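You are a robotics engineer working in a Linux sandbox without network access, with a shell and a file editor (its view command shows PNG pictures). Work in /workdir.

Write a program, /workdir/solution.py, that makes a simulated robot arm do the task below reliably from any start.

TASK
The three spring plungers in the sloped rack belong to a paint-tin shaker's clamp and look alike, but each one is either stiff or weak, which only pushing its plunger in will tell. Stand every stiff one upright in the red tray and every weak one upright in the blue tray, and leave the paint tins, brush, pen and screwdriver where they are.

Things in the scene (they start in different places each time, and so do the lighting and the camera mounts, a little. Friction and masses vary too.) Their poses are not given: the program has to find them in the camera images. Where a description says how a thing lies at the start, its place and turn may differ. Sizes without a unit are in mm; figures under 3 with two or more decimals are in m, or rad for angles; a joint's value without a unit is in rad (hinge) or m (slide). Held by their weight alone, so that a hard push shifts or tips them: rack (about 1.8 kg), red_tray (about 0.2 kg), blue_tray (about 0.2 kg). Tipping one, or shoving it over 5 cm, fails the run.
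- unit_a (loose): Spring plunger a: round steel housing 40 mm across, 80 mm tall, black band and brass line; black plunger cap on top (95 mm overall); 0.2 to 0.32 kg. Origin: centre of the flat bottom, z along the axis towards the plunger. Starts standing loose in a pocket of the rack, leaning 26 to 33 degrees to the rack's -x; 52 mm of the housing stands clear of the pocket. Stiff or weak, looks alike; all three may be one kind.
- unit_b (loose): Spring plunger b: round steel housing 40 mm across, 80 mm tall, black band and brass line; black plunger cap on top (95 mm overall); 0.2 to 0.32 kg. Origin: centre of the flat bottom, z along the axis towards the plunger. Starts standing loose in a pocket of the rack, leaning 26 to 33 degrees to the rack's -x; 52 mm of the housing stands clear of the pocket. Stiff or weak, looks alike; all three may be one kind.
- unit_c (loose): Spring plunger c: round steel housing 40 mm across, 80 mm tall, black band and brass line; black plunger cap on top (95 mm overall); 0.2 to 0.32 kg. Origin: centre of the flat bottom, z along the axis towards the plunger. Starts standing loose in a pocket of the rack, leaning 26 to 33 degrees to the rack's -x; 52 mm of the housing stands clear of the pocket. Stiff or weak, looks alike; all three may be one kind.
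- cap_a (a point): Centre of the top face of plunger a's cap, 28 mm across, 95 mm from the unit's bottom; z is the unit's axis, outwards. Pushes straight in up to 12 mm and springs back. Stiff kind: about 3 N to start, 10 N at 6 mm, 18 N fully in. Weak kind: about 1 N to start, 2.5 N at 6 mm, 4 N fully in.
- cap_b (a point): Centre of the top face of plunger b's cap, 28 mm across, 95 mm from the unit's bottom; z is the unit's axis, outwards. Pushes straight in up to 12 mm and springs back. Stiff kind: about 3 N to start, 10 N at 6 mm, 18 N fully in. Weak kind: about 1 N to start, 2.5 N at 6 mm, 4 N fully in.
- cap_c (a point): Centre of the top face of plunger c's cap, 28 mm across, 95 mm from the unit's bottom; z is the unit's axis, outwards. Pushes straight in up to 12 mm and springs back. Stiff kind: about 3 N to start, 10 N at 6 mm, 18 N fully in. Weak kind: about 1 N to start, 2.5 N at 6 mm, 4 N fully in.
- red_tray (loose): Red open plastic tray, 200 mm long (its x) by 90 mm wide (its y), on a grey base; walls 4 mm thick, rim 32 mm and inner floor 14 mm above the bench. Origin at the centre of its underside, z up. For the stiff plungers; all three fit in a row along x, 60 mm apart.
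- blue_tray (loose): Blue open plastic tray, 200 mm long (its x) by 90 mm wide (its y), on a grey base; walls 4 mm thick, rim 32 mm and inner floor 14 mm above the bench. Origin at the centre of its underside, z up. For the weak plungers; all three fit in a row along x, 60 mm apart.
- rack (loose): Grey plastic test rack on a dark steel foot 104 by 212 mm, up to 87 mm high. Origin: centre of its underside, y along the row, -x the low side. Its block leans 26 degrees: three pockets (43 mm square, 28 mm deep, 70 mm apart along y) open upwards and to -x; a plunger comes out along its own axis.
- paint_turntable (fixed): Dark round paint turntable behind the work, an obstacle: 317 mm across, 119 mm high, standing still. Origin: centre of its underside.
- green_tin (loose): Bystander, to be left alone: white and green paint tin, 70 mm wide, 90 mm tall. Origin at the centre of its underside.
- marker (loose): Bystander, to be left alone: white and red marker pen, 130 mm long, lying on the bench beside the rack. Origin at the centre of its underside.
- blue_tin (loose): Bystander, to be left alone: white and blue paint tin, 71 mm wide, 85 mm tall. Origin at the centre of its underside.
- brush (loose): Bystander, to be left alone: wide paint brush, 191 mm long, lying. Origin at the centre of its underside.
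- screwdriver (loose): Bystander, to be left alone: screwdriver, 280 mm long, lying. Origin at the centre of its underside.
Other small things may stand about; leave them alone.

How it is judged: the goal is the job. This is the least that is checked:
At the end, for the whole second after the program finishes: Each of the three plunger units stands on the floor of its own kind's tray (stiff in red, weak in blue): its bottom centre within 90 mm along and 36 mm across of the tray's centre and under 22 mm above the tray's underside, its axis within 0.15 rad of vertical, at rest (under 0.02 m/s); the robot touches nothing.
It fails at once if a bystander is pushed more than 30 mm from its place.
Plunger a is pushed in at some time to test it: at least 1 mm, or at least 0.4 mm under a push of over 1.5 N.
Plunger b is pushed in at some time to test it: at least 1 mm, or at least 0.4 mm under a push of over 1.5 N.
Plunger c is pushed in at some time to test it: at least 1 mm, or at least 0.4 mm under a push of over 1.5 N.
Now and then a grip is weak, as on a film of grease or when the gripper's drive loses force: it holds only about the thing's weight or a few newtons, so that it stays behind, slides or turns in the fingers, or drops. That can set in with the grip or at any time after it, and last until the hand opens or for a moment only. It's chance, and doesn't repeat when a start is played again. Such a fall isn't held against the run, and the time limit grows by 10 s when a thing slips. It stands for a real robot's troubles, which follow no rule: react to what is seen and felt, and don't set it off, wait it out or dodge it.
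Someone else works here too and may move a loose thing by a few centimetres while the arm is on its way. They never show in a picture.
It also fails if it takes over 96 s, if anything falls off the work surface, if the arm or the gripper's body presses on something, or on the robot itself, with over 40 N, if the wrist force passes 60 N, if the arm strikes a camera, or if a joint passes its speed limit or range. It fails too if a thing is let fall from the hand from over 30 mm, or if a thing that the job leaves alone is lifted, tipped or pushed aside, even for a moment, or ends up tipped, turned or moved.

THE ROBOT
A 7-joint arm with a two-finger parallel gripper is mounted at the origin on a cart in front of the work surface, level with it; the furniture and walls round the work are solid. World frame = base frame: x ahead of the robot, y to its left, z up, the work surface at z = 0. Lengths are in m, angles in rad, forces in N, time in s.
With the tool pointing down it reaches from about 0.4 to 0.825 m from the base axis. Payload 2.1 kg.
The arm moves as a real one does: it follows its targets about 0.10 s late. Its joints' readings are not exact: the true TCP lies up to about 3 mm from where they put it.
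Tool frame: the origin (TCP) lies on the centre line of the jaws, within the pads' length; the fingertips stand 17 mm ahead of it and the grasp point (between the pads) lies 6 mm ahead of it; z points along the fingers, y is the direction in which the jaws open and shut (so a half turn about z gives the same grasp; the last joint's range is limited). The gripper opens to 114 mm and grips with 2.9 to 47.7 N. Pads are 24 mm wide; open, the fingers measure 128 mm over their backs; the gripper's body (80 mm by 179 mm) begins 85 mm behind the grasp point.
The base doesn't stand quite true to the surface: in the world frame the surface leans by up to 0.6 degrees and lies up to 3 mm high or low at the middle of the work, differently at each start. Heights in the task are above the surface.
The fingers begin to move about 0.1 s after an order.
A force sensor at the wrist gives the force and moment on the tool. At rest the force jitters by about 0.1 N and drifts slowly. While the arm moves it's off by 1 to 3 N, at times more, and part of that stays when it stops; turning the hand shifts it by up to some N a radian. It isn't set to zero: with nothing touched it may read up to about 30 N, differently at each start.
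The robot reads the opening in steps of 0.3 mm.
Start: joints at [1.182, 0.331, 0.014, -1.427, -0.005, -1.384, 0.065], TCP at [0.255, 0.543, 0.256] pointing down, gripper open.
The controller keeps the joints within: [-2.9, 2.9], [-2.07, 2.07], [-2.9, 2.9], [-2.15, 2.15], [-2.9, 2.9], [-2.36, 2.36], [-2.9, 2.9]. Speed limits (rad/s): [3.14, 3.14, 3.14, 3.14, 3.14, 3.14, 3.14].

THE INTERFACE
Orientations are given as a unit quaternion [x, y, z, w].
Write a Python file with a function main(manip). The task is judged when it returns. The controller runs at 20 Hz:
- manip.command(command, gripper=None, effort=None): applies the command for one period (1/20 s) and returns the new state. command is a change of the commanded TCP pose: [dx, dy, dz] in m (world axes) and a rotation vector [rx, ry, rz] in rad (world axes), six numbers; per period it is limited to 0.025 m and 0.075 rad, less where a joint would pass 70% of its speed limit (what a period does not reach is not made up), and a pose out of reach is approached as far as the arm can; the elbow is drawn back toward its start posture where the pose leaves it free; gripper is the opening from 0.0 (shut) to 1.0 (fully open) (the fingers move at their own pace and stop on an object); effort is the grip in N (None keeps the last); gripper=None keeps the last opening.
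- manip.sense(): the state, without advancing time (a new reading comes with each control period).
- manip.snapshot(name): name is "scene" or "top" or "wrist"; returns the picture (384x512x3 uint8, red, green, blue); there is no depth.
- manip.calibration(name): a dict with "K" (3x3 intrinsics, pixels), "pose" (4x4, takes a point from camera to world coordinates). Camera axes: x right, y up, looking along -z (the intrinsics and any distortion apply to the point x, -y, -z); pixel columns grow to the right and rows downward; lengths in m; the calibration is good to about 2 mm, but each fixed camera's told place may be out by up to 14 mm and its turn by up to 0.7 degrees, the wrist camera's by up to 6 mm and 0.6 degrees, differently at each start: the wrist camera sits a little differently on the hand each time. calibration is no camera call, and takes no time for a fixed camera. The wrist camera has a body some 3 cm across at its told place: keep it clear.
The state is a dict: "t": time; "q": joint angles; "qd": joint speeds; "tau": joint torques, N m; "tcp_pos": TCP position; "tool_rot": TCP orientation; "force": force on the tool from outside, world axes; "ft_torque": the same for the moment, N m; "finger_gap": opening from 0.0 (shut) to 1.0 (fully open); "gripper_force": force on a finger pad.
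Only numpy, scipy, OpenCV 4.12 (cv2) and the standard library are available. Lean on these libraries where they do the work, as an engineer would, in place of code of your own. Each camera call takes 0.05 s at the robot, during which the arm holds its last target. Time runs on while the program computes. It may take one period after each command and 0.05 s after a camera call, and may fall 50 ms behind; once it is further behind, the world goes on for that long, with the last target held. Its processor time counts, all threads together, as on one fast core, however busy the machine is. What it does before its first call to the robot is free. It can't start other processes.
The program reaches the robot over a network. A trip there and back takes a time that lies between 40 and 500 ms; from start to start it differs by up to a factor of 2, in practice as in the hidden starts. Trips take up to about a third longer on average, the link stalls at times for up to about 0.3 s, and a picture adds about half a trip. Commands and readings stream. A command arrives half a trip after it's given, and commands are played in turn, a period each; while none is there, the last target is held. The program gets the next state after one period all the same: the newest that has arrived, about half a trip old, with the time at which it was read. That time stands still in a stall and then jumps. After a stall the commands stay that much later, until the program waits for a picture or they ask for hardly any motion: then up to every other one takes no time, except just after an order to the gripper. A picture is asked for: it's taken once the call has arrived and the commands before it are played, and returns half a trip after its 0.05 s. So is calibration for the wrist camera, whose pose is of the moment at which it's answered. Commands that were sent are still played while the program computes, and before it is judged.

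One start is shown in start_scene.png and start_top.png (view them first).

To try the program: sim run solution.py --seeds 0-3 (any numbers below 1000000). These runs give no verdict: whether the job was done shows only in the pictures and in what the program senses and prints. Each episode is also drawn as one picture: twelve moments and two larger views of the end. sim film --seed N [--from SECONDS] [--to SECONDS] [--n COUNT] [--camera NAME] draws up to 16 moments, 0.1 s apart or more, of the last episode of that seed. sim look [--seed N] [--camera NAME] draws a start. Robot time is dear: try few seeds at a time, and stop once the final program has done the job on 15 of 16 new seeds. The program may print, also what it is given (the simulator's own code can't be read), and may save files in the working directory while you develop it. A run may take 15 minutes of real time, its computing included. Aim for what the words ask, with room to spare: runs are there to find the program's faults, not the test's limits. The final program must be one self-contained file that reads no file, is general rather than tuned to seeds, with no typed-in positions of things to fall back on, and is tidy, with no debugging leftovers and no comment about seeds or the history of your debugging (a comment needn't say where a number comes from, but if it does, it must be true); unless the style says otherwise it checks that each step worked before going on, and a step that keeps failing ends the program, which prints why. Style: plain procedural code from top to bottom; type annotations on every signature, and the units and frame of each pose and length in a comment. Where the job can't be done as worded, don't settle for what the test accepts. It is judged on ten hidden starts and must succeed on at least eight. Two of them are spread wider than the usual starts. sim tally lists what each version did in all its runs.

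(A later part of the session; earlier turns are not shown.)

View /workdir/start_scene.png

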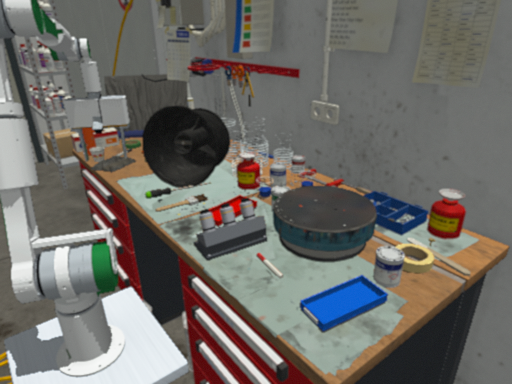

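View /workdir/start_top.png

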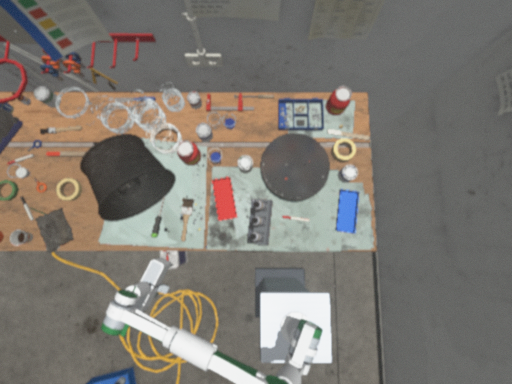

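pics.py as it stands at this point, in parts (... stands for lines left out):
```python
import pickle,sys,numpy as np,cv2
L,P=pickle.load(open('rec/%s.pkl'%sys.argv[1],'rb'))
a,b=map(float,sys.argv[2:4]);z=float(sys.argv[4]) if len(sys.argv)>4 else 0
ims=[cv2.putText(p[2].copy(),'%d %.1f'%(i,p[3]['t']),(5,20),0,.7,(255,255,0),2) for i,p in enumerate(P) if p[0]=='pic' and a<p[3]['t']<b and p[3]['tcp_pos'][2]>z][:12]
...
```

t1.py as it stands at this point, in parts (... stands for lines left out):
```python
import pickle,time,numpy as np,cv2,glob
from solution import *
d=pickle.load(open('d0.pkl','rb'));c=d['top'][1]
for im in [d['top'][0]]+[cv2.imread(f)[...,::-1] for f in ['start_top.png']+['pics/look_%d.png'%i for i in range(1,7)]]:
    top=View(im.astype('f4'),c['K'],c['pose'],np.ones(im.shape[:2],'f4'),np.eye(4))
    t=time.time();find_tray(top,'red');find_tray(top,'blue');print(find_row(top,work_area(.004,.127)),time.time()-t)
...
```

```bash
cd /workdir; cp solution.py v1.py; cat > solution.py <<'E'
"""Test three spring plungers by pushing them in, and stand each in the tray of its kind.

The top camera gives the layout, the wrist camera every pose that is touched. One plunger at a
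time is pushed with the shut fingertips, drawn out of the rack along its axis and set down by
touch. One that slips is gripped anew; one that falls is searched for and stood up again.

Lengths are in m, angles in rad, forces in N. Poses are in the world frame unless a comment
says tool frame (z along the fingers, y along the jaws, the wrist camera on the +x side).
"""
from dataclasses import dataclass, field
from typing import Any, Callable, Optional

import cv2
import numpy as np
from scipy.ndimage import map_coordinates
from scipy.optimize import least_squares, minimize
from scipy.spatial.transform import Rotation

cv2.setNumThreads(1)
Array = np.ndarray
Pose = tuple[Array, Array]  # TCP position (m, world) and tool orientation (3x3, tool to world)

PERIOD = 0.05  # s
TRIES = 5
AHEAD, LEFT, UP = np.eye(3)  # world x, y, z

# Plunger unit as the camera sees it; m, depths along its axis below the top of the cap.
UNIT_LENGTH = 0.095
UNIT_RADIUS = 0.020
CAP_RADIUS = 0.0136
CAP_THICKNESS = 0.004
BRASS_DEPTH = 0.022
BAND_DEPTH = 0.056

# Rack, trays and obstacles; m, heights above the bench.
RACK_PITCH = 0.070
RACK_LEAN = np.radians(27.0)
RACK_CAP_HEIGHT = 0.132
TRAY_SIZE = np.array([0.200, 0.090])
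TRAY_FLOOR = 0.014
TRAY_RIM = 0.032
TRAY_SLOTS = (-0.060, 0.060, 0.0)  # along the tray's x, in the order of use
TURNTABLE_RADIUS = 0.1585
TURNTABLE_HEIGHT = 0.119
TIN_RADIUS = 0.0355
TIN_HEIGHT = 0.090

# Hand; m, tool frame.
STROKE = 0.114
FINGERTIP = 0.017
PAD_FRONT = 0.013
PAD_REAR = -0.044
PAD_HALF_WIDTH = 0.011
PAD_THICKNESS = 0.0028
OPEN_GAP = 0.066  # round a unit
EMPTY_GAP = 0.006  # below this nothing is held
GRIP_FORCE = 42.0  # N

# Arm; m, along its links.
SHOULDER_HEIGHT = 0.214
UPPER_ARM = 0.475
FOREARM = 0.452
WRIST_TO_TCP = 0.323

# TCP heights; m, world.
TRAVEL_HEIGHT = 0.19
CARRY_HEIGHT = 0.22
SURVEY_HEIGHT = 0.27


class StepFailed(Exception):
    """A step kept failing; the message says which and why."""


@dataclass
class Arm:
    manip: Any
    pos: Array  # commanded TCP position, m, world
    rot: Array  # commanded tool orientation, 3x3, tool to world
    lens: Array  # wrist camera intrinsics, pixels
    mount: Array  # wrist camera to tool frame, 4x4, m


@dataclass
class View:
    rgb: Array  # the picture, float
    lens: Array  # intrinsics, pixels
    pose: Array  # camera to world, 4x4, m
    tool: Array  # tool to world when the picture was taken, 4x4, m
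    clear: Array  # per pixel, 1 unless the fingers or their load hide the scene


@dataclass
class Unit:
    cap: Array  # centre of the cap's top face, m, world; tool frame for a held unit
    axis: Array  # unit vector from the bottom to the cap, same frame


@dataclass
class Tray:
    colour: str
    centre: Array  # m, world, on the bench
    yaw: float  # of its x axis, rad, world
    filled: list[float] = field(default_factory=list)  # slots in use, m along its x


@dataclass
class Scene:
    top: View  # the top picture at the start
    trays: dict[str, Tray]
    rack: Unit  # where the middle plunger stands, or stood, in the rack
    racked: list[Unit] = field(default_factory=list)  # untested, the nearest to the base first
    obstacles: Optional[Array] = None  # heights (m) of what is not part of the job, on MAP_GRID


# ---------------------------------------------------------------- geometry

def normalised(v: Array) -> Array:
    return v / (np.linalg.norm(v, axis=-1, keepdims=True) + 1e-12)


def heading(yaw: float) -> Array:
    """Level unit vector (world) at yaw (rad) from x."""
    return np.array([np.cos(yaw), np.sin(yaw), 0.0])


def at_height(point: Array, height: float) -> Array:
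    """The point (m, world) moved vertically to height (m)."""
    return np.array([point[0], point[1], height])


def frame(z: Array, x: Array) -> Array:
    """Orientation (3x3) with the given z axis and its x axis as near to x as possible."""
    x = normalised(x - z * (x @ z))
    return np.column_stack([x, np.cross(z, x), z])


def spokes(axis: Array, count: int) -> Array:
    """Unit vectors (count, 3) spread evenly round axis; the first is level."""
    basis = frame(axis, np.cross(UP, axis) if abs(axis[2]) < 0.999 else AHEAD)
    angles = np.linspace(0.0, 2 * np.pi, count, endpoint=False)[:, None]
    return np.cos(angles) * basis[:, 0] + np.sin(angles) * basis[:, 1]


def plane_grid(centre: Array, half: tuple[float, float], step: float) -> Array:
    """Level grid (nx, ny, 3) of points round centre; all in m, world."""
    nx, ny = (round(size / step) for size in half)
    return centre + step * np.mgrid[-nx:nx + 1, -ny:ny + 1, 0:1][..., 0].transpose(1, 2, 0)


def work_area(step: float, height: float) -> Array:
    """Level grid of points (m, world) over what the arm can reach in front of it."""
    return plane_grid(np.array([0.58, 0.0, height]), (0.28, 0.70), step)


MAP_STEP = 0.004  # m
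MAP_GRID = plane_grid(np.array([0.65, 0.0, 0.0]), (0.40, 0.90), MAP_STEP)  # m, world: reach plus the hand's size


def tool_pose(state: dict) -> Array:
    """Measured tool to world transform, 4x4, m."""
    pose = np.eye(4)
    pose[:3, :3] = Rotation.from_quat(state["tool_rot"]).as_matrix()
    pose[:3, 3] = state["tcp_pos"]
    return pose


def transformed(pose: Array, unit: Unit) -> Unit:
    """The unit in the frame that pose (4x4, m) leads to."""
    return Unit(pose[:3, :3] @ unit.cap + pose[:3, 3], pose[:3, :3] @ unit.axis)


def tilt(unit: Unit) -> float:
    """Angle (rad) of the unit's axis from the vertical."""
    return float(np.arccos(np.clip(unit.axis[2], -1.0, 1.0)))


def apart(a: Unit, b: Unit) -> float:
    """Distance (m) between the caps of two units."""
    return float(np.linalg.norm(a.cap - b.cap))


def is_racked(unit: Unit) -> bool:
    return abs(tilt(unit) - RACK_LEAN) < 0.2 and abs(unit.cap[2] - RACK_CAP_HEIGHT) < 0.014


def row_direction(unit: Unit) -> Array:
    """Level unit vector (world) along the rack that the unit leans in, away from the base."""
    row = normalised(np.cross(unit.axis, UP))
    return row if row @ unit.cap > 0 else -row


def in_slot(tray: Tray, slot: float) -> Unit:
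    """A unit (world) standing on the tray's floor, slot (m) along it from the centre."""
    return Unit(tray.centre + slot * heading(tray.yaw) + (TRAY_FLOOR + UNIT_LENGTH) * UP, UP)


def stands_in(unit: Unit, tray: Tray) -> bool:
    """Whether the unit (world) is upright on the tray's floor."""
    offset = (unit.cap - in_slot(tray, 0.0).cap) @ frame(UP, heading(tray.yaw))  # m, tray frame
    return tilt(unit) < 0.12 and bool(np.all(np.abs(offset) < (0.082, 0.027, 0.014)))


def hull_points(unit: Unit) -> Array:
    """Points (m) round both ends of the unit, a little oversize."""
    rim = (UNIT_RADIUS + 0.002) * spokes(unit.axis, 12)
    return np.vstack([unit.cap + rim, unit.cap - UNIT_LENGTH * unit.axis + rim])


def hand_pose(held: Unit, unit: Unit, jaws: Array) -> Pose:
    """The TCP pose at which held (tool frame) lies at unit (world), the jaws along jaws (world)."""
    rot = frame(unit.axis, jaws) @ frame(held.axis, LEFT).T
    return unit.cap - rot @ held.cap, rot


def backed_off(pose: Pose, distance: float) -> Pose:
    """The pose drawn back by distance (m) along the fingers."""
    return pose[0] - distance * pose[1][:, 2], pose[1]


def pose_vector(pose: Pose) -> Array:
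    """Position (m), tilt about x and y, and yaw (rad), all world.

    The yaw is kept within half a turn of the arm's own direction, so that straight lines between
    such vectors never wind up the last joint.
    """
    pos, rot = pose
    lean = normalised(np.cross(-UP, rot[:, 2])) * np.arccos(np.clip(-rot[2, 2], -1.0, 1.0))
    x = Rotation.from_rotvec(-lean).apply(rot[:, 0])
    outward = np.arctan2(pos[1], pos[0])
    return np.r_[pos, lean[:2], outward + (np.arctan2(x[1], x[0]) - outward + np.pi) % (2 * np.pi) - np.pi]


def vector_pose(vector: Array) -> Pose:
    """Inverse of pose_vector."""
    lean = Rotation.from_rotvec([vector[3], vector[4], 0.0]).as_matrix()
    return vector[:3], lean @ frame(-UP, heading(vector[5]))


# ---------------------------------------------------------------- motion

def step_to(arm: Arm, pose: Pose, gap: Optional[float] = None) -> dict:
    """Command a TCP pose and a jaw gap (m) for one period."""
    change = np.r_[pose[0] - arm.pos, Rotation.from_matrix(pose[1] @ arm.rot.T).as_rotvec()]
    arm.pos, arm.rot = pose
    return arm.manip.command(change, None if gap is None else gap / STROKE, GRIP_FORCE)


def move(arm: Arm, waypoints: list[Pose], speed: float, gap: Optional[float] = None,
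         stop: Optional[Callable[[dict], bool]] = None) -> bool:
    """Pass through the waypoints at speed (m/s), rounding the corners; False if stop(state) cut it short."""
    path = [pose_vector((arm.pos, arm.rot))]
    for goal in map(pose_vector, waypoints):
        span = goal - path[-1]
        seconds = max(np.linalg.norm(span[:3]) / speed, np.linalg.norm(span[3:]) / 1.0)
        path.extend(np.linspace(path[-1], goal, int(seconds / PERIOD) + 2)[1:])
    window = np.hanning(5 + round(22 * speed))[1:-1]
    padded = np.pad(np.array(path), ((len(window) - 2, len(window) - 1), (0, 0)), mode="edge")
    for vector in np.apply_along_axis(np.convolve, 0, padded, window / window.sum(), "valid"):
        state = step_to(arm, vector_pose(vector), gap)
        if stop is not None and stop(state):
            return False
    return True


def travel(arm: Arm, pose: Pose, height: float, gap: Optional[float] = None,
           stop: Optional[Callable[[dict], bool]] = None) -> bool:
    """Go to pose, crossing the bench with the TCP at height (m, world) or above."""
    waypoints = [pose]
    if arm.pos[2] < height - 0.005:
        waypoints.insert(0, (at_height(arm.pos, height), arm.rot))
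    if pose[0][2] < height - 0.005:
        waypoints.insert(-1, (at_height(pose[0], height), pose[1]))
    return move(arm, waypoints, 0.33, gap, stop)


def settle(arm: Arm) -> Array:
    """Hold until the joints are still; returns the wrist force (N, world) then."""
    states = [arm.manip.sense()]
    for _ in range(20):
        state = step_to(arm, (arm.pos, arm.rot))
        if state["t"] > states[-1]["t"]:
            states.append(state)
        if len(states) > 4 and max(np.abs(recent["qd"]).max() for recent in states[-2:]) < 0.035:
            break
    return np.mean([recent["force"] for recent in states[-2:]], axis=0)


def rebase(arm: Arm) -> None:
    """Take the measured pose for the commanded one; for an arm at rest that presses on nothing."""
    tool = tool_pose(arm.manip.sense())
    arm.pos, arm.rot = tool[:3, 3], tool[:3, :3]


def advance(arm: Arm, pose: Pose, speed: float, limit: float, zero: Array) -> bool:
    """Move straight to pose; on meeting limit (N) over the force zero (N, world), stay there and return False."""
    direction = normalised(pose[0] - arm.pos)
    if move(arm, [pose], speed, stop=lambda state: (zero - state["force"]) @ direction > limit):
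        return True
    lead = (arm.pos - arm.manip.sense()["tcp_pos"]) @ direction  # m
    step_to(arm, (arm.pos - np.clip(lead - 0.001, 0.0, 0.02) * direction, arm.rot))
    return False


def jaw_gap(state: dict) -> float:
    """Opening of the jaws, m."""
    return state["finger_gap"] * STROKE


def is_empty(state: dict) -> bool:
    return jaw_gap(state) < EMPTY_GAP


def is_firm(state: dict) -> bool:
    """Whether the pads bear on a unit's housing with about the force ordered."""
    return abs(jaw_gap(state) - 2 * UNIT_RADIUS) < 0.005 and state["gripper_force"] > GRIP_FORCE / 2


def set_jaws(arm: Arm, gap: float) -> dict:
    """Order a gap (m) and wait until the fingers are there or grip a unit; returns the state."""
    for _ in range(24):
        state = step_to(arm, (arm.pos, arm.rot), gap)
        if abs(jaw_gap(state) - gap) < 0.003 or (gap == 0.0 and is_firm(state)):
            break
    return state


# ---------------------------------------------------------------- cameras

def project(lens: Array, pose: Array, points: Array) -> Array:
    """Pixels (..., 2) of points (..., 3; m) given in the frame that the camera pose leads to."""
    seen = (points - pose[:3, 3]) @ ((pose[:3, :3] * [1.0, -1.0, -1.0]) @ lens.T)
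    return seen[..., :2] / np.maximum(seen[..., 2:], 1e-3)


def sample(picture: Array, pixels: Array) -> Array:
    """Values of a one-channel picture at pixels (..., 2); 0 outside it."""
    return map_coordinates(picture, [pixels[..., 1], pixels[..., 0]], order=1)


def rectified(view: View, picture: Array, grid: Array) -> Array:
    """One of the view's pictures resampled at a grid of points (m, world)."""
    return cv2.remap(picture, project(view.lens, view.pose, grid).astype(np.float32), None, cv2.INTER_LINEAR)


def blank_out(view: View, points: Array) -> None:
    """Mark what lies behind the hull of points (m, world) as hidden."""
    cv2.fillConvexPoly(view.clear, cv2.convexHull(project(view.lens, view.pose, points).astype(np.int32)), 0.0)


def top_view(arm: Arm) -> View:
    told = arm.manip.calibration("top")
    rgb = arm.manip.snapshot("top").astype(np.float32)
    return View(rgb, told["K"], told["pose"], tool_pose(arm.manip.sense()), np.ones(rgb.shape[:2], np.float32))


def wrist_view(arm: Arm) -> View:
    """Come to rest and take a wrist picture."""
    settle(arm)
    rgb = cv2.GaussianBlur(arm.manip.snapshot("wrist").astype(np.float32), (0, 0), 0.8)
    rebase(arm)
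    state = arm.manip.sense()
    tool = tool_pose(state)
    view = View(rgb, arm.lens, tool @ arm.mount, tool, np.ones(rgb.shape[:2], np.float32))
    for side in (-1, 1):
        finger = [(x, side * (jaw_gap(state) / 2 + y), z)  # m, tool frame
                  for z, half, thick in ((FINGERTIP, 0.013, 0.009), (-0.075, 0.016, 0.025))
                  for x in (-half, half) for y in (-0.001, thick)]
        blank_out(view, np.array(finger) @ tool[:3, :3].T + tool[:3, 3])
    return view


def view_from_above(arm: Arm, point: Array, height: float, yaw: float, gap: float = STROKE) -> View:
    """Wrist view with the TCP at height (m) over point (m, world), the camera towards yaw (rad, world)."""
    travel(arm, (at_height(point, height), frame(-UP, heading(yaw))), TRAVEL_HEIGHT, gap)
    return wrist_view(arm)


def calibrate_mount(arm: Arm, views: list[View]) -> None:
    """Shift the wrist camera's mount until the wide open, green pads lie where the views show them."""
    rgb = np.mean([view.rgb for view in views], axis=0)
    green = (rgb[..., 1] - (rgb[..., 0] + rgb[..., 2]) / 2) / (rgb.mean(axis=2) + 10.0)
    green = cv2.GaussianBlur(np.clip(green, -0.02, 0.12), (0, 0), 1.0)
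    w, face, back = PAD_HALF_WIDTH, STROKE / 2, STROKE / 2 + PAD_THICKNESS
    edges = np.array([[(w, face, PAD_FRONT), (-w, face, PAD_FRONT)], [(-w, face, PAD_FRONT), (-w, face, PAD_REAR)],
                      [(-w, back, PAD_REAR), (w, back, PAD_REAR)], [(w, back, PAD_REAR), (w, back, PAD_FRONT)]])
    points, inward = [], []  # m, tool frame; unit vectors in the picture
    for corners in (edges, edges * [1, -1, 1]):
        pixels = project(arm.lens, arm.mount, corners)
        for ends, (a, b) in zip(corners, pixels):
            normal = normalised(np.array([a[1] - b[1], b[0] - a[0]]))
            points.extend(np.linspace(ends[0], ends[1], 14)[1:-1])
            inward.extend([normal * np.sign(normal @ (pixels.mean(axis=(0, 1)) - a))] * 12)
    points, inward = np.array(points), np.array(inward)

    def misfit(shift: Array, reach: float) -> Array:
        pixels = project(arm.lens, arm.mount, points - shift[..., None, :])
        return (sample(green, pixels - reach * inward) - sample(green, pixels + reach * inward)).mean(axis=-1)

    shifts = np.mgrid[-4:5, -4:5, -4:5].reshape(3, -1).T * 0.002  # m, tool frame
    coarse = shifts[misfit(shifts, 3.0).argmin()]
    best = minimize(misfit, coarse, args=(1.5,), method="Nelder-Mead",
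                    options={"initial_simplex": coarse + 0.001 * np.eye(4, 3), "xatol": 5e-5})
    print(f"wrist camera shift {np.round(best.x * 1000, 1)} mm, contrast {-best.fun:.3f}")  #DBG
    if -best.fun < 0.012:
        raise StepFailed("the finger pads do not show in the wrist picture")
    arm.mount[:3, 3] += best.x
    for view in views:
        view.pose = view.tool @ arm.mount


# ---------------------------------------------------------------- finding the trays

def fit_tray(view: View, colour: str, grid: Array, yaws: Array) -> tuple[Array, float, float]:
    """Best tray outline on a grid (m, world): centre (m, world), yaw (rad), share of it seen in colour.

    Of equally good places, as when both ends are hidden, it takes the one nearest the grid's middle.
    """
    hue, saturation, value = cv2.split(cv2.cvtColor(view.rgb, cv2.COLOR_RGB2HSV))
    off = np.abs((hue - {"red": 0.0, "blue": 217.0}[colour] + 180.0) % 360.0 - 180.0)  # degrees
    coloured = (off < 16.0) & (saturation > 0.45) & (value > 25.0)
    evidence = rectified(view, np.where(coloured, 1.0, -0.4).astype(np.float32) * view.clear, grid)
    penalty = 0.05 * np.linalg.norm(grid - grid.mean(axis=(0, 1)), axis=2)
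    step = grid[1, 0, 0] - grid[0, 0, 0]
    offsets = plane_grid(np.zeros(3), (0.115, 0.115), step)
    fits = []
    for yaw in yaws:
        local = np.abs(offsets @ frame(UP, heading(yaw))[:, :2])  # m, tray frame
        inside = np.clip((TRAY_SIZE / 2 - local) / step + 0.5, 0.0, 1.0).prod(axis=2).astype(np.float32)
        score = cv2.filter2D(evidence, -1, inside / inside.sum(), borderType=cv2.BORDER_CONSTANT) - penalty
        fits.append((at_height(grid.reshape(-1, 3)[score.argmax()], 0.0), float(yaw), float(score.max())))
    return max(fits, key=lambda fit: fit[2])


def find_tray(top: View, colour: str) -> Tray:
    centre, yaw, share = fit_tray(top, colour, work_area(0.006, TRAY_RIM), np.radians(np.arange(-90, 90, 6)))
    print(f"{colour} tray at {np.round(centre, 3)}, yaw {yaw:.2f}, share {share:.2f}")  #DBG
    if share < 0.5:
        raise StepFailed(f"the {colour} tray does not show in the top picture")
    return Tray(colour, centre, yaw)


def refit_tray(view: View, tray: Tray) -> bool:
    """Update the tray's pose from a wrist view; False if too little of it shows."""
    grid = plane_grid(at_height(tray.centre, TRAY_RIM - 0.002), (0.18, 0.16), 0.0025)
    _, yaw, _ = fit_tray(view, tray.colour, grid[::2, ::2], tray.yaw + np.radians(np.arange(-30, 31, 6)))
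    centre, yaw, share = fit_tray(view, tray.colour, grid, yaw + np.radians(np.arange(-4.5, 5, 1.5)))
    print(f"  tray moved {np.round((centre - tray.centre)[:2] * 1000)} {yaw - tray.yaw:.2f} share {share:.2f}")  #DBG
    if share > 0.2:
        tray.centre, tray.yaw = centre, yaw
    return share > 0.2


# ---------------------------------------------------------------- finding the plungers

def cap_contrast(view: View, caps: Array, axis: Array) -> Array:
    """How much each of the points caps (..., 3; m, world) looks like a dark cap ringed by steel."""
    brightness = np.log(view.rgb.mean(axis=2) + 8.0)
    inner, outer = (sample(brightness, project(view.lens, view.pose, caps[..., None, :] + radius * spokes(axis, 10)))
                    for radius in (CAP_RADIUS - 0.0045, CAP_RADIUS + 0.004))
    return np.where(inner > 0, np.clip(outer - inner, -0.5, 0.7), 0.0).mean(axis=-1).astype(np.float32)


def find_row(top: View) -> tuple[Array, Array]:
    """Three caps in a row in the top picture: the middle one (m, world) and the row's direction."""
    step = 0.004  # m
    grid = work_area(step, RACK_CAP_HEIGHT)
    contrast = cap_contrast(top, grid, UP)
    rows = []
    for yaw in np.radians(np.arange(-90, 90, 3)):
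        dx, dy, _ = heading(yaw) * RACK_PITCH / step
        ends = [cv2.warpAffine(contrast, np.array([[1, 0, s * dy], [0, 1, s * dx]]), contrast.shape[::-1])
                for s in (-1, 1)]
        score = np.minimum(contrast, np.minimum(*ends))
        rows.append((score.max(), grid.reshape(-1, 3)[score.argmax()], heading(yaw)))
    score, middle, row = max(rows, key=lambda found: found[0])
    print(f"rack {np.round(middle, 3)} {np.round(row, 2)} {score:.2f}")  #DBG
    if score < 0.12:
        raise StepFailed("the plungers do not show in the top picture")
    return middle, row


def fit_unit(view: View, guess: Unit, height_error: float) -> tuple[Unit, float]:
    """Fit the cap's rim, the brass line, the black band and the flanks to a wrist view, from guess (world).

    height_error (m) is how well the guess knows the cap's height. Returns the unit (world) and the
    share (0 to 1) of those lines that was found where the fit puts them.
    """
    grey = view.rgb.mean(axis=2) + 8.0
    yellow = (view.rgb[..., 0] - view.rgb[..., 2]) / grey
    green = (view.rgb[..., 1] - (view.rgb[..., 0] + view.rgb[..., 2]) / 2) / grey
    rim, brass, band, flank = range(4)
    kind = np.repeat([rim, brass, band, flank], [36, 36, 36, 20])
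    to_camera = normalised(view.pose[:3, 3] - guess.cap + BAND_DEPTH * guess.axis)
    ring, side = spokes(guess.axis, 36), normalised(np.cross(guess.axis, to_camera))
    radial = np.vstack([ring, ring, ring, np.tile([side, -side], (10, 1))])
    near = radial @ to_camera > 0.05
    depth = np.choose(kind, [near * CAP_THICKNESS, BRASS_DEPTH, BAND_DEPTH, 0.0])
    depth[kind == flank] = np.linspace(0.028, 0.088, 20)
    radius = np.where(kind == rim, CAP_RADIUS, UNIT_RADIUS)

    def outline(x: Array) -> tuple[Unit, Array, Array]:
        unit = Unit(guess.cap + x[:3], normalised(guess.axis + x[3:] @ ring[[0, 9]]))
        outward = normalised(radial - np.outer(radial @ unit.axis, unit.axis))
        return unit, unit.cap - np.outer(depth, unit.axis) + radius[:, None] * outward, outward

    def residuals(x: Array, found: Array, normals: Array, used: Array) -> Array:
        off = ((project(view.lens, view.pose, outline(x)[1]) - found) * normals).sum(axis=1)[used]
        return np.r_[off / np.sqrt(1.0 + np.abs(off)), x[:2] / 0.03, x[2] / height_error, x[3:] / 0.12]

    x = np.zeros(5)  # shift of the cap (m, world) and swing of the axis (rad)
    for reach in (9.0, 5.0, 3.0, 2.0):  # pixels searched across each line
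        unit, points, outward = outline(x)
        is_flank = (kind == flank)[:, None]
        tangent = np.where(is_flank, unit.axis, np.cross(unit.axis, outward))
        off_cap = outward + np.outer(np.where(near, -1.0, 1.0), unit.axis)
        pixels, along, away = project(view.lens, view.pose, np.stack([points, points + 0.001 * tangent,
                                                                      points + 0.001 * off_cap]))
        normals = normalised((along - pixels)[:, ::-1] * [1, -1])
        normals *= np.sign((normals * (away - pixels)).sum(axis=1))[:, None]
        sight = normalised(view.pose[:3, 3] - points)
        end_on, face_on = sight @ unit.axis, (sight * outward).sum(axis=1)
        visible = np.choose(kind, [end_on > 0.1, face_on > 0.1, face_on > 0.1, np.abs(end_on) < 0.65])
        visible &= sample(view.clear, pixels) > 0.99
        offsets = np.arange(-reach - 2.5, reach + 2.6, 0.25)
        b, y, g = (sample(channel, pixels[:, None] + offsets[:, None] * normals[:, None])
                   for channel in (grey, yellow, green))
        b /= b.mean(axis=1, keepdims=True) + 1.0
        rise_b, rise_y, rise_g = (profile[:, 14:-6] - profile[:, 6:-14] for profile in (b, y, g))
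        response = np.choose(kind[:, None], [
            rise_b / 0.15,
            (y[:, 10:-10] - np.maximum(y[:, 20:], y[:, :-20])) / 0.07,
            (np.minimum(b[:, 20:], b[:, :-20]) - b[:, 10:-10] + 0.3 * (b[:, 20:] + b[:, :-20] - 2.0).clip(max=0)) / 0.1,
            np.sqrt(rise_b ** 2 + rise_y ** 2 + (3 * rise_g) ** 2) / 0.1])
        shift = offsets[10:-10][response.argmax(axis=1)]
        used = visible & (response.max(axis=1) > 1.0)
        if used.sum() < 10:
            return guess, 0.0
        x = least_squares(residuals, x, args=(pixels + shift[:, None] * normals, normals, used),
                          x_scale=[1, 1, 1, 30, 30], max_nfev=5).x
    agree = used & (np.abs(shift) < 1.4)
    rings = (kind == brass) | (kind == band)
    shares = [agree[group].sum() / max(visible[group].sum(), 8) for group in (rings, ~rings)]
    return outline(x)[0], float(np.sqrt(shares[0] * shares[1]))


def find_units(view: View, guess: Unit, reach: float, count: int) -> list[Unit]:
    """Up to count units that stand like guess (world), their caps within reach (m) of it; the nearest first."""
    grid = plane_grid(guess.cap, (reach, reach), 0.003)
    contrast = cap_contrast(view, grid, guess.axis)
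    peaks = (contrast >= cv2.dilate(contrast, np.ones((11, 11)))) & (contrast > 0.22)
    rank = np.linalg.norm(grid - guess.cap, axis=2) - contrast
    units = []
    for cap in grid[peaks][np.argsort(rank[peaks])][:count + 3]:
        unit, share = fit_unit(view, Unit(cap, guess.axis), 0.006)
        print(f"    unit {np.round(unit.cap, 4)} {np.round(unit.axis, 3)} {share:.2f}")  #DBG
        if share > 0.5 and all(apart(unit, other) > UNIT_RADIUS for other in units):
            units.append(unit)
        if len(units) == count:
            break
    return sorted(units, key=lambda unit: apart(unit, guess))


def find_fallen(view: View, known: list[Unit], height: float) -> Optional[Unit]:
    """A unit in any pose, its middle at about height (m, world), that is none of the known ones."""
    grey = view.rgb.mean(axis=2) + 8.0
    yellow = (view.rgb[..., 0] - view.rgb[..., 2]) / grey
    box, slack = np.ones((9, 9), np.uint8), np.ones((4, 4), np.uint8)
    closed = cv2.morphologyEx(grey, cv2.MORPH_CLOSE, box)
    steel = np.clip(1.5 - np.ptp(cv2.blur(view.rgb, (3, 3)), axis=2) / closed / 0.12, 0.0, 1.0) * view.clear
    dark_line = np.clip((1.0 - grey / closed - 0.1) / 0.3, 0.0, 1.0) * view.clear
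    brass_line = np.clip((cv2.morphologyEx(yellow, cv2.MORPH_TOPHAT, box) - 0.08) / 0.1, 0.0, 1.0)
    rows, columns = np.nonzero((dark_line * steel)[::2, ::2] > 0.5)
    rays = np.column_stack([2 * columns, 2 * rows, np.ones(len(rows))])[::len(rows) // 1200 + 1]
    rays = normalised(rays @ np.linalg.inv(view.lens).T * [1, -1, -1] @ view.pose[:3, :3].T)
    on_band = view.pose[:3, 3] + rays * ((height + 0.015 - view.pose[2, 3]) / rays[:, 2:])  # m, world
    lines = cv2.dilate(dark_line, slack), cv2.dilate(brass_line, slack)
    axes = [UP] + [np.cos(pitch) * heading(yaw) + np.sin(pitch) * UP
                   for pitch in (0.0, 0.45, 0.9) for yaw in np.radians(np.arange(0, 360, 15))]
    turns = np.radians([-55, -28, 0, 28, 55])[:, None, None]
    guesses = []
    for axis in axes if len(rays) else []:
        front = normalised(np.outer(rays @ axis, axis) - rays)
        arc = UNIT_RADIUS * (np.cos(turns) * front + np.sin(turns) * np.cross(axis, front))
        caps = on_band - UNIT_RADIUS * front + BAND_DEPTH * axis
        band, brass, upper, lower = (project(view.lens, view.pose, caps - depth * axis + arc)
                                     for depth in (BAND_DEPTH, BRASS_DEPTH, 0.039, 0.074))
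        plain = sample(steel - dark_line - brass_line, np.vstack([upper[::2], lower[::2]])).mean(axis=0).clip(0.0)
        score = sample(lines[0], band).mean(axis=0) * sample(lines[1], brass).mean(axis=0) * plain
        for other in known:
            score[np.linalg.norm(np.cross(on_band - other.cap + BAND_DEPTH * other.axis, rays), axis=1) < 0.028] = 0.0
        guesses.append((score.max(), Unit(caps[score.argmax()], axis)))
    guesses.sort(key=lambda guess: -guess[0])
    fits = [fit_unit(view, fit_unit(view, guess, 0.03)[0], 0.03) for score, guess in guesses[:4] if score > 0.12]
    print("    fallen", [round(float(g[0]), 2) for g in guesses[:4]], [(np.round(u.cap, 3), np.round(u.axis, 2), round(s, 2)) for u, s in fits])  #DBG
    unit, share = max(fits, key=lambda fit: fit[1], default=(None, 0.0))
    return unit if share > 0.55 and all(apart(unit, other) > UNIT_RADIUS for other in known) else None


def known_units(scene: Scene) -> list[Unit]:
    """The units (world) that wait in the rack or are done."""
    return scene.racked + [in_slot(tray, slot) for tray in scene.trays.values() for slot in tray.filled]


def spot_unit(view: View, scene: Scene, guess: Unit) -> Optional[Unit]:
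    """The unit that is being handled, if it shows at or near guess (world)."""
    known = known_units(scene)
    if tilt(guess) < 0.7:
        for unit in find_units(view, guess, 0.03, 1):
            if all(apart(unit, other) > UNIT_RADIUS for other in known):
                return unit
    unit, share = fit_unit(view, guess, 0.015)
    print(f"    spot {np.round(unit.cap, 4)} {np.round(unit.axis, 3)} {share:.2f}")  #DBG
    if share > 0.7:
        return unit
    return find_fallen(view, known, (guess.cap - BAND_DEPTH * guess.axis)[2])


def search_bench(arm: Arm, scene: Scene) -> Unit:
    """Look for a lost unit from above, first below the hand, then over the rest of the work area."""
    spots = plane_grid(np.array([0.58, scene.rack.cap[1] - 0.1, 0.0]), (0.0, 0.3), 0.3)[0]  # m, world
    spots = sorted([spot + shift * AHEAD for shift in (-0.08, 0.10) for spot in spots],
                   key=lambda spot: np.linalg.norm(spot - arm.pos))
    for spot in [arm.pos] + spots:
        view = view_from_above(arm, spot, SURVEY_HEIGHT, 0.0)
        unit = find_fallen(view, known_units(scene), 0.035)
        if unit is not None:
            return unit
    raise StepFailed("a plunger was lost and is nowhere to be seen on the bench")


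def read_rack(view: View, scene: Scene, count: int) -> bool:
    """Update the rack from a view from above; False unless count units show in it."""
    for axis in (scene.rack.axis, scene.rack.axis * [-1, -1, 1]):
        units = [unit for unit in find_units(view, Unit(scene.rack.cap, axis), 0.135, count) if is_racked(unit)]
        if len(units) == count:
            mean = Unit(scene.rack.cap, normalised(sum(unit.axis for unit in units)))
            row = row_direction(mean)
            scene.racked = sorted(units, key=lambda unit: unit.cap @ row)
            scene.rack = Unit(scene.racked[-1].cap - RACK_PITCH * row, mean.axis)
            return True
    return False


def view_rack(arm: Arm, scene: Scene, offset: float) -> View:
    """Wrist view from above the rack, offset (m) along its row from the middle."""
    row = row_direction(scene.rack)
    return view_from_above(arm, scene.rack.cap + offset * row, SURVEY_HEIGHT, np.arctan2(row[1], row[0]))


def survey_rack(arm: Arm, scene: Scene, count: int) -> None:
    for offset in (-0.02, 0.02, -0.06):  # m
        if read_rack(view_rack(arm, scene, offset), scene, count):
            return
    raise StepFailed(f"the wrist camera does not find the {count} plungers left in the rack")


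# ---------------------------------------------------------------- room for the hand

def disc(radius: float) -> Array:
    """Kernel for MAP_GRID: a disc of radius (m)."""
    return cv2.getStructuringElement(cv2.MORPH_ELLIPSE, (2 * round(radius / MAP_STEP) + 1,) * 2)


def map_obstacles(top: View) -> Array:
    """Heights (m, on MAP_GRID) of the turntable, of bulky black things and of the white tin lids."""
    white = top.rgb.min(axis=2)
    white /= np.percentile(rectified(top, white, MAP_GRID), 80)
    heights = np.zeros(MAP_GRID.shape[:2], np.float32)
    level = rectified(top, white, MAP_GRID + TURNTABLE_HEIGHT * UP)
    inner, outer = (cv2.filter2D(level, -1, disc(radius) / disc(radius).sum())
                    for radius in (TURNTABLE_RADIUS, TURNTABLE_RADIUS + 0.012))
    centre = MAP_GRID.reshape(-1, 3)[(outer - inner).argmax()]
    from_centre = np.linalg.norm(MAP_GRID - centre, axis=2)
    heights[from_centre < TURNTABLE_RADIUS + 0.008] = TURNTABLE_HEIGHT
    black = cv2.morphologyEx((level < 0.33).astype(np.uint8), cv2.MORPH_OPEN, disc(0.06))
    heights[(black > 0) & (from_centre > TURNTABLE_RADIUS + 0.03) & (MAP_GRID[..., 0] > 0.45)] = 0.3
    level = rectified(top, white, MAP_GRID + TIN_HEIGHT * UP)
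    inner, outer = (cv2.filter2D(level, -1, disc(radius) / disc(radius).sum())
                    for radius in (TIN_RADIUS - 0.006, TIN_RADIUS + 0.02))
    lids = cv2.dilate(((inner - outer > 0.15) & (inner > 1.05)).astype(np.uint8), disc(TIN_RADIUS + 0.004))
    return np.maximum(heights, TIN_HEIGHT * lids)


def height_map(scene: Scene) -> Array:
    """Heights (m, on MAP_GRID) of all that is known to stand on the bench."""
    if scene.obstacles is None:
        scene.obstacles = map_obstacles(scene.top)
    blocks = []  # corners (m, world) and height (m)
    square = np.array([[-1, -1], [-1, 1], [1, 1], [1, -1]])
    for tray in scene.trays.values():
        axes = frame(UP, heading(tray.yaw))[:, :2].T
        blocks.append((tray.centre + square * TRAY_SIZE / 2 @ axes, TRAY_RIM))
        blocks.append((tray.centre + square * (TRAY_SIZE / 2 - 0.007) @ axes, TRAY_FLOOR))
    axes = frame(UP, -scene.rack.axis)[:, :2].T  # the rack's x and y
    blocks.append((scene.rack.cap + (square * (0.052, 0.106) + (0.020, 0.0)) @ axes, 0.012))
    blocks.append((scene.rack.cap + (square * (0.038, 0.106) + (0.034, 0.0)) @ axes, 0.087))
    blocks.extend((hull_points(unit), unit.cap[2] + 0.006) for unit in known_units(scene))
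    heights = np.zeros_like(scene.obstacles)
    for corners, height in blocks:
        cells = np.round((corners - MAP_GRID[0, 0]) / MAP_STEP)[:, [1, 0]].astype(np.int32)
        cv2.fillConvexPoly(heights, cv2.convexHull(cells), height)
    return np.maximum(heights, scene.obstacles)


def box_points(low: tuple[float, ...], high: tuple[float, ...], step: float) -> Array:
    """Points (n, 3) about step apart that fill the box between two corners; m."""
    ticks = [np.linspace(a, b, int(np.ceil((b - a) / step)) + 1) for a, b in zip(low, high)]
    return np.stack(np.meshgrid(*ticks), axis=-1).reshape(-1, 3)


FINGER_POINTS = box_points((-0.012, OPEN_GAP / 2 - 0.006, -0.05), (0.012, OPEN_GAP / 2 + 0.008, FINGERTIP), 0.008)
HAND_POINTS = np.vstack([  # m, tool frame: fingers, then body, camera and wrist with a margin
    FINGER_POINTS, FINGER_POINTS * [1, -1, 1],
    box_points((-0.046, -0.096, -0.16), (0.046, 0.096, -0.073), 0.025),
    box_points((0.06, -0.025, -0.19), (0.112, 0.025, -0.138), 0.026),
    box_points((-0.06, -0.06, -0.38), (0.06, 0.06, -0.18), 0.04)])


def clearance(heights: Array, pose: Pose) -> float:
    """Least height (m) of the open hand at pose above the height map."""
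    points = HAND_POINTS @ pose[1].T + pose[0]
    cells = (points - MAP_GRID[0, 0])[:, :2].T / MAP_STEP
    return float((points[:, 2] - map_coordinates(heights, cells, order=0)).min())


def is_reachable(pose: Pose) -> bool:
    """Whether the arm, elbow up, gets to pose inside its joint ranges."""
    wrist = backed_off(pose, WRIST_TO_TCP)[0] - SHOULDER_HEIGHT * UP  # m, from the shoulder
    cos_elbow = (wrist @ wrist - UPPER_ARM ** 2 - FOREARM ** 2) / (2 * UPPER_ARM * FOREARM)
    if not np.cos(2.13) < cos_elbow < np.cos(0.35):
        return False
    elbow = np.arccos(cos_elbow)
    shoulder = (np.arctan2(np.hypot(*wrist[:2]), wrist[2])
                - np.arctan2(FOREARM * np.sin(elbow), UPPER_ARM + FOREARM * cos_elbow))
    forearm = Rotation.from_euler("ZY", [np.arctan2(wrist[1], wrist[0]), shoulder + elbow])
    q5, bend, q7 = (forearm.inv() * Rotation.from_matrix(pose[1] * [-1, -1, 1])).as_euler("ZYZ")
    vector = pose_vector(pose)
    yaw = vector[5] - np.arctan2(vector[1], vector[0])
    return abs(q5) < 1.7 and 0.4 < bend < 2.28 and abs(q7) < 2.7 and abs(yaw) < 2.7


def pose_cost(heights: Array, pose: Pose) -> float:
    """Low for a reachable, roomy, upright pose; 10 or more if the hand would strike something."""
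    if not is_reachable(pose):
        return np.inf
    room = clearance(heights, pose)
    return (1.0 + pose[1][2, 2]) + 30.0 * max(0.012 - room, 0.0) + 10.0 * (room < 0.0)


def grip(angle: float, reach: float) -> Unit:
    """A held unit (tool frame), its axis at angle (rad) to the fingers, which reach (m) past the grip point."""
    axis = np.array([np.sin(angle), 0.0, -np.cos(angle)])
    return Unit((FINGERTIP - reach) * UP + (0.040 + 0.010 * abs(axis[0])) * axis, axis)


def plan_standing(heights: Array, held: Unit, tray: Tray) -> tuple[float, float, Array]:
    """Best way to stand held (tool frame) in the tray: cost, slot (m), jaw direction (world)."""
    plans = []
    for order, slot in enumerate(slot for slot in TRAY_SLOTS if slot not in tray.filled):
        for turn in np.radians(np.arange(-180, 180, 30)):
            jaws = heading(tray.yaw - np.pi / 2 + turn)
            cost = pose_cost(heights, hand_pose(held, in_slot(tray, slot), jaws))
            plans.append((cost + 0.1 * order + 0.2 * abs(turn), slot, jaws))
    return min(plans, key=lambda plan: plan[0])


def plan_pick(scene: Scene, unit: Unit, tray: Tray) -> tuple[Unit, Array, bool]:
    """How to grip a loose unit (world): the unit in the tool frame and the jaw direction (world).

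    The flag is False if no grip that fits where it lies can also stand it in the tray.
    """
    heights = height_map(scene)
    plans = []
    for angle in np.radians(np.arange(-90, 91, 15)):
        picks = []
        for jaws in spokes(unit.axis, 12 if tilt(unit) < 0.6 else 2):
            for reach in (0.012, 0.006, 0.001):  # m
                pose = hand_pose(grip(angle, reach), unit, jaws)
                if pose[1][2, 2] < -0.5 and is_reachable(backed_off(pose, 0.07)):
                    swing = 0.1 * (1.0 - pose[1][:, 0] @ normalised(unit.cap))
                    picks.append((pose_cost(heights, pose) - 40.0 * (reach - 0.012) + swing, grip(angle, reach), jaws))
            if abs(angle) > 0.1 and tilt(unit) < 0.3:
                break
        cost, held, jaws = min(picks, key=lambda pick: pick[0], default=(np.inf, None, None))
        if cost < 10.0:
            standing = plan_standing(heights, held, tray)[0] if abs(angle) < 1.1 else np.inf
            plans.append((cost + min(standing, 10.0), held, jaws, standing < 10.0))
    if not plans:
        raise StepFailed("a plunger lies where the hand has no room to grip it")
    return min(plans, key=lambda plan: plan[0])[1:]


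# ---------------------------------------------------------------- testing

def over_cap(unit: Unit, depth: float) -> Pose:
    """TCP pose down the axis of a racked unit, the fingertips depth (m) below the top of its cap."""
    return unit.cap + (FINGERTIP - depth) * unit.axis, frame(-unit.axis, row_direction(unit))


def push_cap(arm: Arm, unit: Unit) -> Optional[str]:
    """Push the plunger about halfway in with the shut fingertips: "stiff", "weak", or None if unclear."""
    move(arm, [over_cap(unit, -0.016)], 0.1, gap=0.0)
    set_jaws(arm, 0.0)
    zero = settle(arm)
    rebase(arm)
    depths = []  # of the fingertips below the cap as it was seen, m

    def touching(state: dict) -> bool:
        depths.append((unit.cap - state["tcp_pos"]) @ unit.axis + FINGERTIP)
        return state["gripper_force"] > 0.2 or (state["force"] - zero) @ unit.axis > 2.5

    kind = None
    if not move(arm, [over_cap(unit, 0.014)], 0.018, stop=touching):
        contact = np.mean(depths[-2:])
        move(arm, [over_cap(unit, contact + 0.008)], 0.02)
        settle(arm)
        force = (settle(arm) - zero) @ unit.axis
        touching(arm.manip.sense())
        stroke = depths[-1] - contact
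        weak, stiff = 1.0 + 250.0 * stroke, 3.0 + 1200.0 * stroke  # N, what either spring gives there
        stiffness = (force - weak) / (stiff - weak)
        if stroke > 0.0025 and -0.4 < stiffness < 1.8 and abs(stiffness - 0.5) > 0.12:
            kind = "stiff" if stiffness > 0.5 else "weak"
        print(f"plunger pushed in {stroke * 1000:.1f} mm with {force:.1f} N: {kind or 'unclear'}")
        print(f"  contact {contact * 1000:.1f} pad {arm.manip.sense()['gripper_force']:.2f} t {arm.manip.sense()['t']}")  #DBG
    move(arm, [over_cap(unit, -0.016)], 0.08)
    set_jaws(arm, OPEN_GAP)
    return kind


def test_next(arm: Arm, scene: Scene) -> tuple[Unit, str]:
    """Test the nearest racked unit; returns it (world) and its kind, the open hand just above it."""
    for _ in range(TRIES):
        expected = scene.racked[0]
        travel(arm, over_cap(expected, -0.05), TRAVEL_HEIGHT, OPEN_GAP)
        before = find_units(wrist_view(arm), expected, 0.015, 1)
        if before and apart(before[0], expected) < 0.012:
            kind = push_cap(arm, before[0])
            after = find_units(wrist_view(arm), before[0], 0.015, 1)
            if kind and after and apart(after[0], before[0]) < 0.008:
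                scene.racked.pop(0)
                return after[0], kind
        print("the plunger is not where it was, or its test was unclear: looking again")
        survey_rack(arm, scene, len(scene.racked))
    raise StepFailed("no clear push test of a plunger")


# ---------------------------------------------------------------- handling

def look_at_hand(arm: Arm, expected: Unit) -> tuple[View, Optional[Unit]]:
    """A wrist view with the load masked, and the held unit (tool frame), None if the hand is empty.

    The unit may have slid or turned from expected (tool frame).
    """
    view = wrist_view(arm)
    if is_empty(arm.manip.sense()):
        return view, None
    held, best = expected, 0.5
    for turn, slide in [(turn, slide) for turn in (0.0, 0.3, -0.3, 0.6, -0.6) for slide in 0.009 * np.arange(5)]:
        swing = Rotation.from_rotvec(turn * LEFT)
        guess = Unit(swing.apply(expected.cap - slide * expected.axis), swing.apply(expected.axis))
        unit, share = fit_unit(view, transformed(view.tool, guess), 0.02)
        unit = transformed(np.linalg.inv(view.tool), unit)
        if share > best and abs(unit.cap[1]) < 0.006:
            held, best = unit, share
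        if best > 0.7:
            break
    print(f"  held {np.round(held.cap * 1000, 1)} {np.round(held.axis, 3)} {best:.2f} {turn, slide} t {arm.manip.sense()['t']}")  #DBG
    blank_out(view, hull_points(transformed(view.tool, held)))
    return view, held


def let_go(arm: Arm) -> None:
    """Open the jaws and draw the fingers back clear of the unit."""
    if jaw_gap(set_jaws(arm, OPEN_GAP)) < OPEN_GAP - 0.01:
        raise StepFailed("the jaws do not open")
    move(arm, [backed_off((arm.pos, arm.rot), 0.085)], 0.2)


def pick(arm: Arm, unit: Unit, planned: Unit, jaws: Array) -> Optional[Unit]:
    """From just above the unit (world), grip it as planned (tool frame) and lift it free.

    Returns the held unit (tool frame), or None with the unit put back and the hand open above it.
    """
    pose = hand_pose(planned, unit, jaws)
    out = unit.axis if is_racked(unit) else UP
    zero = arm.manip.sense()["force"]
    move(arm, [backed_off(pose, 0.06)], 0.1)
    advance(arm, pose, 0.06, 8.0, zero)
    settle(arm)
    if np.linalg.norm(arm.pos - pose[0]) < 0.008 and is_firm(set_jaws(arm, 0.0)):
        gripped = transformed(np.linalg.inv(tool_pose(arm.manip.sense())), unit)
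        move(arm, [(arm.pos + 0.02 * out, arm.rot)], 0.06)
        view, held = look_at_hand(arm, gripped)
        if held is not None:
            if apart(held, gripped) < 0.007 and is_firm(arm.manip.sense()):
                move(arm, [(arm.pos + 0.04 * out, arm.rot)], 0.15)
                return held
            raised = (transformed(view.tool, held).cap - unit.cap) @ out  # m
            advance(arm, (arm.pos - np.clip(raised, 0.001, 0.02) * out, arm.rot), 0.03, 6.0, arm.manip.sense()["force"])
            settle(arm)
    print("no firm grip: letting go to grip again")
    let_go(arm)
    return None


def set_down(arm: Arm, held: Unit, tray: Tray, target: Callable[[], Unit], jaws: Array) -> Optional[Unit]:
    """From above the tray, lower held (tool frame) to target() (world) until it touches, and let go.

    target follows the tray's pose. Returns where the unit was left (world), None if it fell.
    """
    def above(height: float) -> Pose:
        pos, rot = hand_pose(held, target(), jaws)
        return pos + height * UP, rot

    move(arm, [above(0.12)], 0.25, stop=is_empty)
    zero = arm.manip.sense()["force"]
    if not is_empty(arm.manip.sense()):
        advance(arm, above(0.032), 0.13, 10.0, zero)
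    view, held = look_at_hand(arm, held)
    if held is None:
        return None
    refit_tray(view, tray)
    zero = arm.manip.sense()["force"]
    if np.linalg.norm(above(0.032)[0] - arm.pos) > 0.004:
        move(arm, [above(0.032)], 0.08)
        zero = settle(arm)
    if advance(arm, above(0.010), 0.04, 5.0, zero):
        advance(arm, above(-0.010), 0.014, 3.0, zero)
    settle(arm)
    left = transformed(tool_pose(arm.manip.sense()), held)
    print("  touch", np.round((left.cap - target().cap) * 1000, 1), np.round(arm.manip.sense()["force"] - zero, 1))  #DBG
    if left.cap[2] - target().cap[2] > 0.024:
        raise StepFailed(f"something in the {tray.colour} tray is in the plunger's way")
    let_go(arm)
    return left


def carry(arm: Arm, scene: Scene, held: Unit, tray: Tray, upright: bool) -> Optional[Unit]:
    """Take held (tool frame) to the tray and stand it there, or else lay it in with its cap outwards.

    Returns where the unit was left (world), None if it fell on the way.
    """
    for offset in (-0.02, 0.03, -0.07):  # m along the tray, of the TCP while it looks
        over = at_height(in_slot(tray, offset).cap, CARRY_HEIGHT), frame(-UP, heading(tray.yaw))
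        travel(arm, over, CARRY_HEIGHT, stop=is_empty)
        view, held = look_at_hand(arm, held)
        if held is None:
            return None
        if refit_tray(view, tray):
            break
    else:
        raise StepFailed(f"the wrist camera does not find the {tray.colour} tray")
    heights = height_map(scene)
    if upright:
        cost, slot, jaws = plan_standing(heights, held, tray)
        target = lambda: in_slot(tray, slot)
    else:
        target = lambda: Unit(at_height(in_slot(tray, 0.08).cap, TRAY_FLOOR + UNIT_RADIUS), heading(tray.yaw))
        cost, jaws = min(((pose_cost(heights, hand_pose(held, target(), jaws)), jaws)
                          for jaws in spokes(heading(tray.yaw), 2)), key=lambda plan: plan[0])
    print(f"  plan {cost:.2f} {np.round(target().cap, 3)} {np.round(jaws, 2)}")  #DBG
    if cost == np.inf:
        raise StepFailed(f"no free place in the {tray.colour} tray is within reach")
    pos, rot = hand_pose(held, target(), jaws)
    if (rot * arm.rot).sum() < 2.9:
        move(arm, [(at_height(pos, CARRY_HEIGHT), rot)], 0.25, stop=is_empty)
    return set_down(arm, held, tray, target, jaws)


def approach(arm: Arm, scene: Scene, unit: Unit, tray: Tray) -> Optional[tuple[Unit, Unit, Array, bool]]:
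    """Bring the open hand just above the unit (world) and look; None if it is no longer there.

    Otherwise the unit as now seen, followed by the plan for it as plan_pick gives it.
    """
    plan = rack_plan(unit) if is_racked(unit) else plan_pick(scene, unit, tray)
    travel(arm, backed_off(hand_pose(plan[0], unit, plan[1]), 0.075), TRAVEL_HEIGHT, OPEN_GAP)
    seen = spot_unit(wrist_view(arm), scene, unit)
    if seen is None or apart(seen, unit) > 0.025:
        return None
    return (seen, *plan)


def rack_plan(unit: Unit) -> tuple[Unit, Array, bool]:
    """As plan_pick, for a racked unit: down its axis, the jaws opening the way it leans."""
    return grip(0.0, 0.012), over_cap(unit, 0.0)[1][:, 1], True


def deliver(arm: Arm, scene: Scene, unit: Unit, tray: Tray, hovering: bool) -> None:
    """Get the unit (world) to stand in a slot of the tray; hovering if the hand is already just above it."""
    for _ in range(TRIES):
        ready = (unit, *rack_plan(unit)) if hovering else approach(arm, scene, unit, tray)
        left = None
        if ready is not None:
            left, planned, jaws, upright = ready
            print(f"  pick {np.round(left.cap, 3)} {np.round(left.axis, 2)} as {np.round(planned.cap, 3)} {np.round(planned.axis, 2)} {np.round(jaws, 2)} {upright}")  #DBG
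            held = pick(arm, left, planned, jaws)
            if held is not None:
                emptiest = min(scene.trays.values(), key=lambda other: (len(other.filled), other is not tray))
                left = carry(arm, scene, held, tray if upright else emptiest, upright)
        unit = None if left is None else spot_unit(wrist_view(arm), scene, left)
        hovering = unit is not None and is_racked(unit) and apart(unit, left) < 0.012
        if unit is None:
            print("the plunger is out of sight: searching for it")
            unit = search_bench(arm, scene)
        for slot in TRAY_SLOTS:
            if slot not in tray.filled and stands_in(unit, tray) and apart(unit, in_slot(tray, slot)) < 0.017:
                tray.filled.append(slot)
                print(f"it stands in the {tray.colour} tray")
                return
    raise StepFailed(f"a plunger could not be stood in the {tray.colour} tray in {TRIES} tries")


def check_tray(arm: Arm, scene: Scene, tray: Tray) -> None:
    """Make sure that all units put into the tray still stand in it, and fetch back any that does not."""
    for offset in (0.04, 0.0, 0.04, 0.0):  # m along the tray, of the TCP while it looks
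        view = view_from_above(arm, in_slot(tray, offset).cap, CARRY_HEIGHT, tray.yaw)
        refit_tray(view, tray)
        units = [unit for unit in find_units(view, in_slot(tray, 0.0), 0.1, len(tray.filled)) if stands_in(unit, tray)]
        if len(units) == len(tray.filled):
            return
        if offset == 0.0:
            tray.filled.remove(max(tray.filled, key=lambda slot: min(
                (apart(unit, in_slot(tray, slot)) for unit in units), default=0.0)))
            deliver(arm, scene, search_bench(arm, scene), tray, False)


def sort_plungers(manip: Any) -> None:
    told = manip.calibration("wrist")
    tool = tool_pose(manip.sense())
    arm = Arm(manip, tool[:3, 3], tool[:3, :3], told["K"], np.linalg.inv(tool) @ told["pose"])

    top = top_view(arm)
    middle, row = find_row(top)
    lean = np.cos(RACK_LEAN) * UP + np.sin(RACK_LEAN) * np.cross(UP, row)  # or its mirror image; read_rack tries both
    scene = Scene(top, {"stiff": find_tray(top, "red"), "weak": find_tray(top, "blue")}, Unit(middle, lean))

    views = [wrist_view(arm), view_rack(arm, scene, -0.02)]
    calibrate_mount(arm, views)
    if not read_rack(views[-1], scene, 3):
        survey_rack(arm, scene, 3)

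    while scene.racked:
        unit, kind = test_next(arm, scene)
        deliver(arm, scene, unit, scene.trays[kind], True)

    for tray in sorted(scene.trays.values(), key=lambda tray: np.linalg.norm(tray.centre - arm.pos)):
        if tray.filled:
            check_tray(arm, scene, tray)


def main(manip: Any) -> None:
    try:
        sort_plungers(manip)
        print("done: every plunger stands in the tray of its kind")
    except StepFailed as reason:
        print(f"stopped: {reason}")
E
cat > off.py <<'E'
import pickle,sys,time,numpy as np,cv2,solution as S
from solution import *
np.set_printoptions(precision=4,suppress=True,linewidth=170)
def load(n,cal=(3,4)):
    L,P=pickle.load(open('rec/%s.pkl'%n,'rb'))
    class M:
        def snapshot(s,n): return P[s.i][2]
        def sense(s): return P[s.i][3]
        def command(s,*a): return P[s.i][3]
        def calibration(s,n): return P[s.i-1][2]
    m=M();T=tool_pose(P[0][3]);arm=Arm(m,T[:3,3],T[:3,:3],P[0][2]['K'],np.linalg.inv(T)@P[0][2]['pose'])
    def V(i): m.i=i;return wrist_view(arm) if P[i][1]=='wrist' else top_view(arm)
    calibrate_mount(arm,[V(i) for i in cal])
    return L,P,arm,V
E
cat > t2.py <<'E'
from off import *
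L,P,arm,V=load(1)
for i in (8,14,20,23,24,25,26,4):
    t=time.time();u=find_fallen(V(i),[],.035);print(i,u,time.time()-t)
top=V(2);mid,row=find_row(top);sc=Scene(top,{'stiff':find_tray(top,'red'),'weak':find_tray(top,'blue')},Unit(mid,np.cos(RACK_LEAN) * UP + np.sin(RACK_LEAN) * np.cross(UP, row)))
t=time.time();print(read_rack(V(4),sc,3),time.time()-t)
t=time.time();H=height_map(sc);print(time.time()-t)
t=time.time();print(plan_standing(H,grip(0,.012),sc.trays['weak']),time.time()-t)
for i in (8,14):
  for k in sc.trays:
    u=find_fallen(V(i),[],.035);t=time.time();print(plan_pick(sc,u,sc.trays[k]),time.time()-t)
m=arm.manip;m.i=7;print(look_at_hand(arm,grip(0,.012))[1])
print(np.mean([is_reachable((tool_pose(l[2])[:3,3],tool_pose(l[2])[:3,:3])) for l in L]))
out=[]
for im in [top.rgb]+[cv2.imread(f)[...,::-1].astype('f4') for f in ['start_top.png']+['pics/look_%d.png'%i for i in range(2,6)]]:
    top.rgb=im;h=H if not out else map_obstacles(top)
    r=rectified(top,im,MAP_GRID+.1*UP)*.6;r[...,0]+=np.sqrt(h)*350;out.append(np.clip(r,0,255)[::-1,::-1,::-1])
cv2.imwrite('m.png',cv2.resize(np.vstack([np.hstack(out[i:i+2]) for i in (0,2,4)]),None,fx=1.6,fy=1.6))
L,P,arm,V=load(0)
for i in (7,8,9): arm.manip.i=i;v,h=look_at_hand(arm,grip(0,.012));refit_tray(v,Tray('red',np.array([.563,-.249,0]),.18))
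E
python3 t2.py
```

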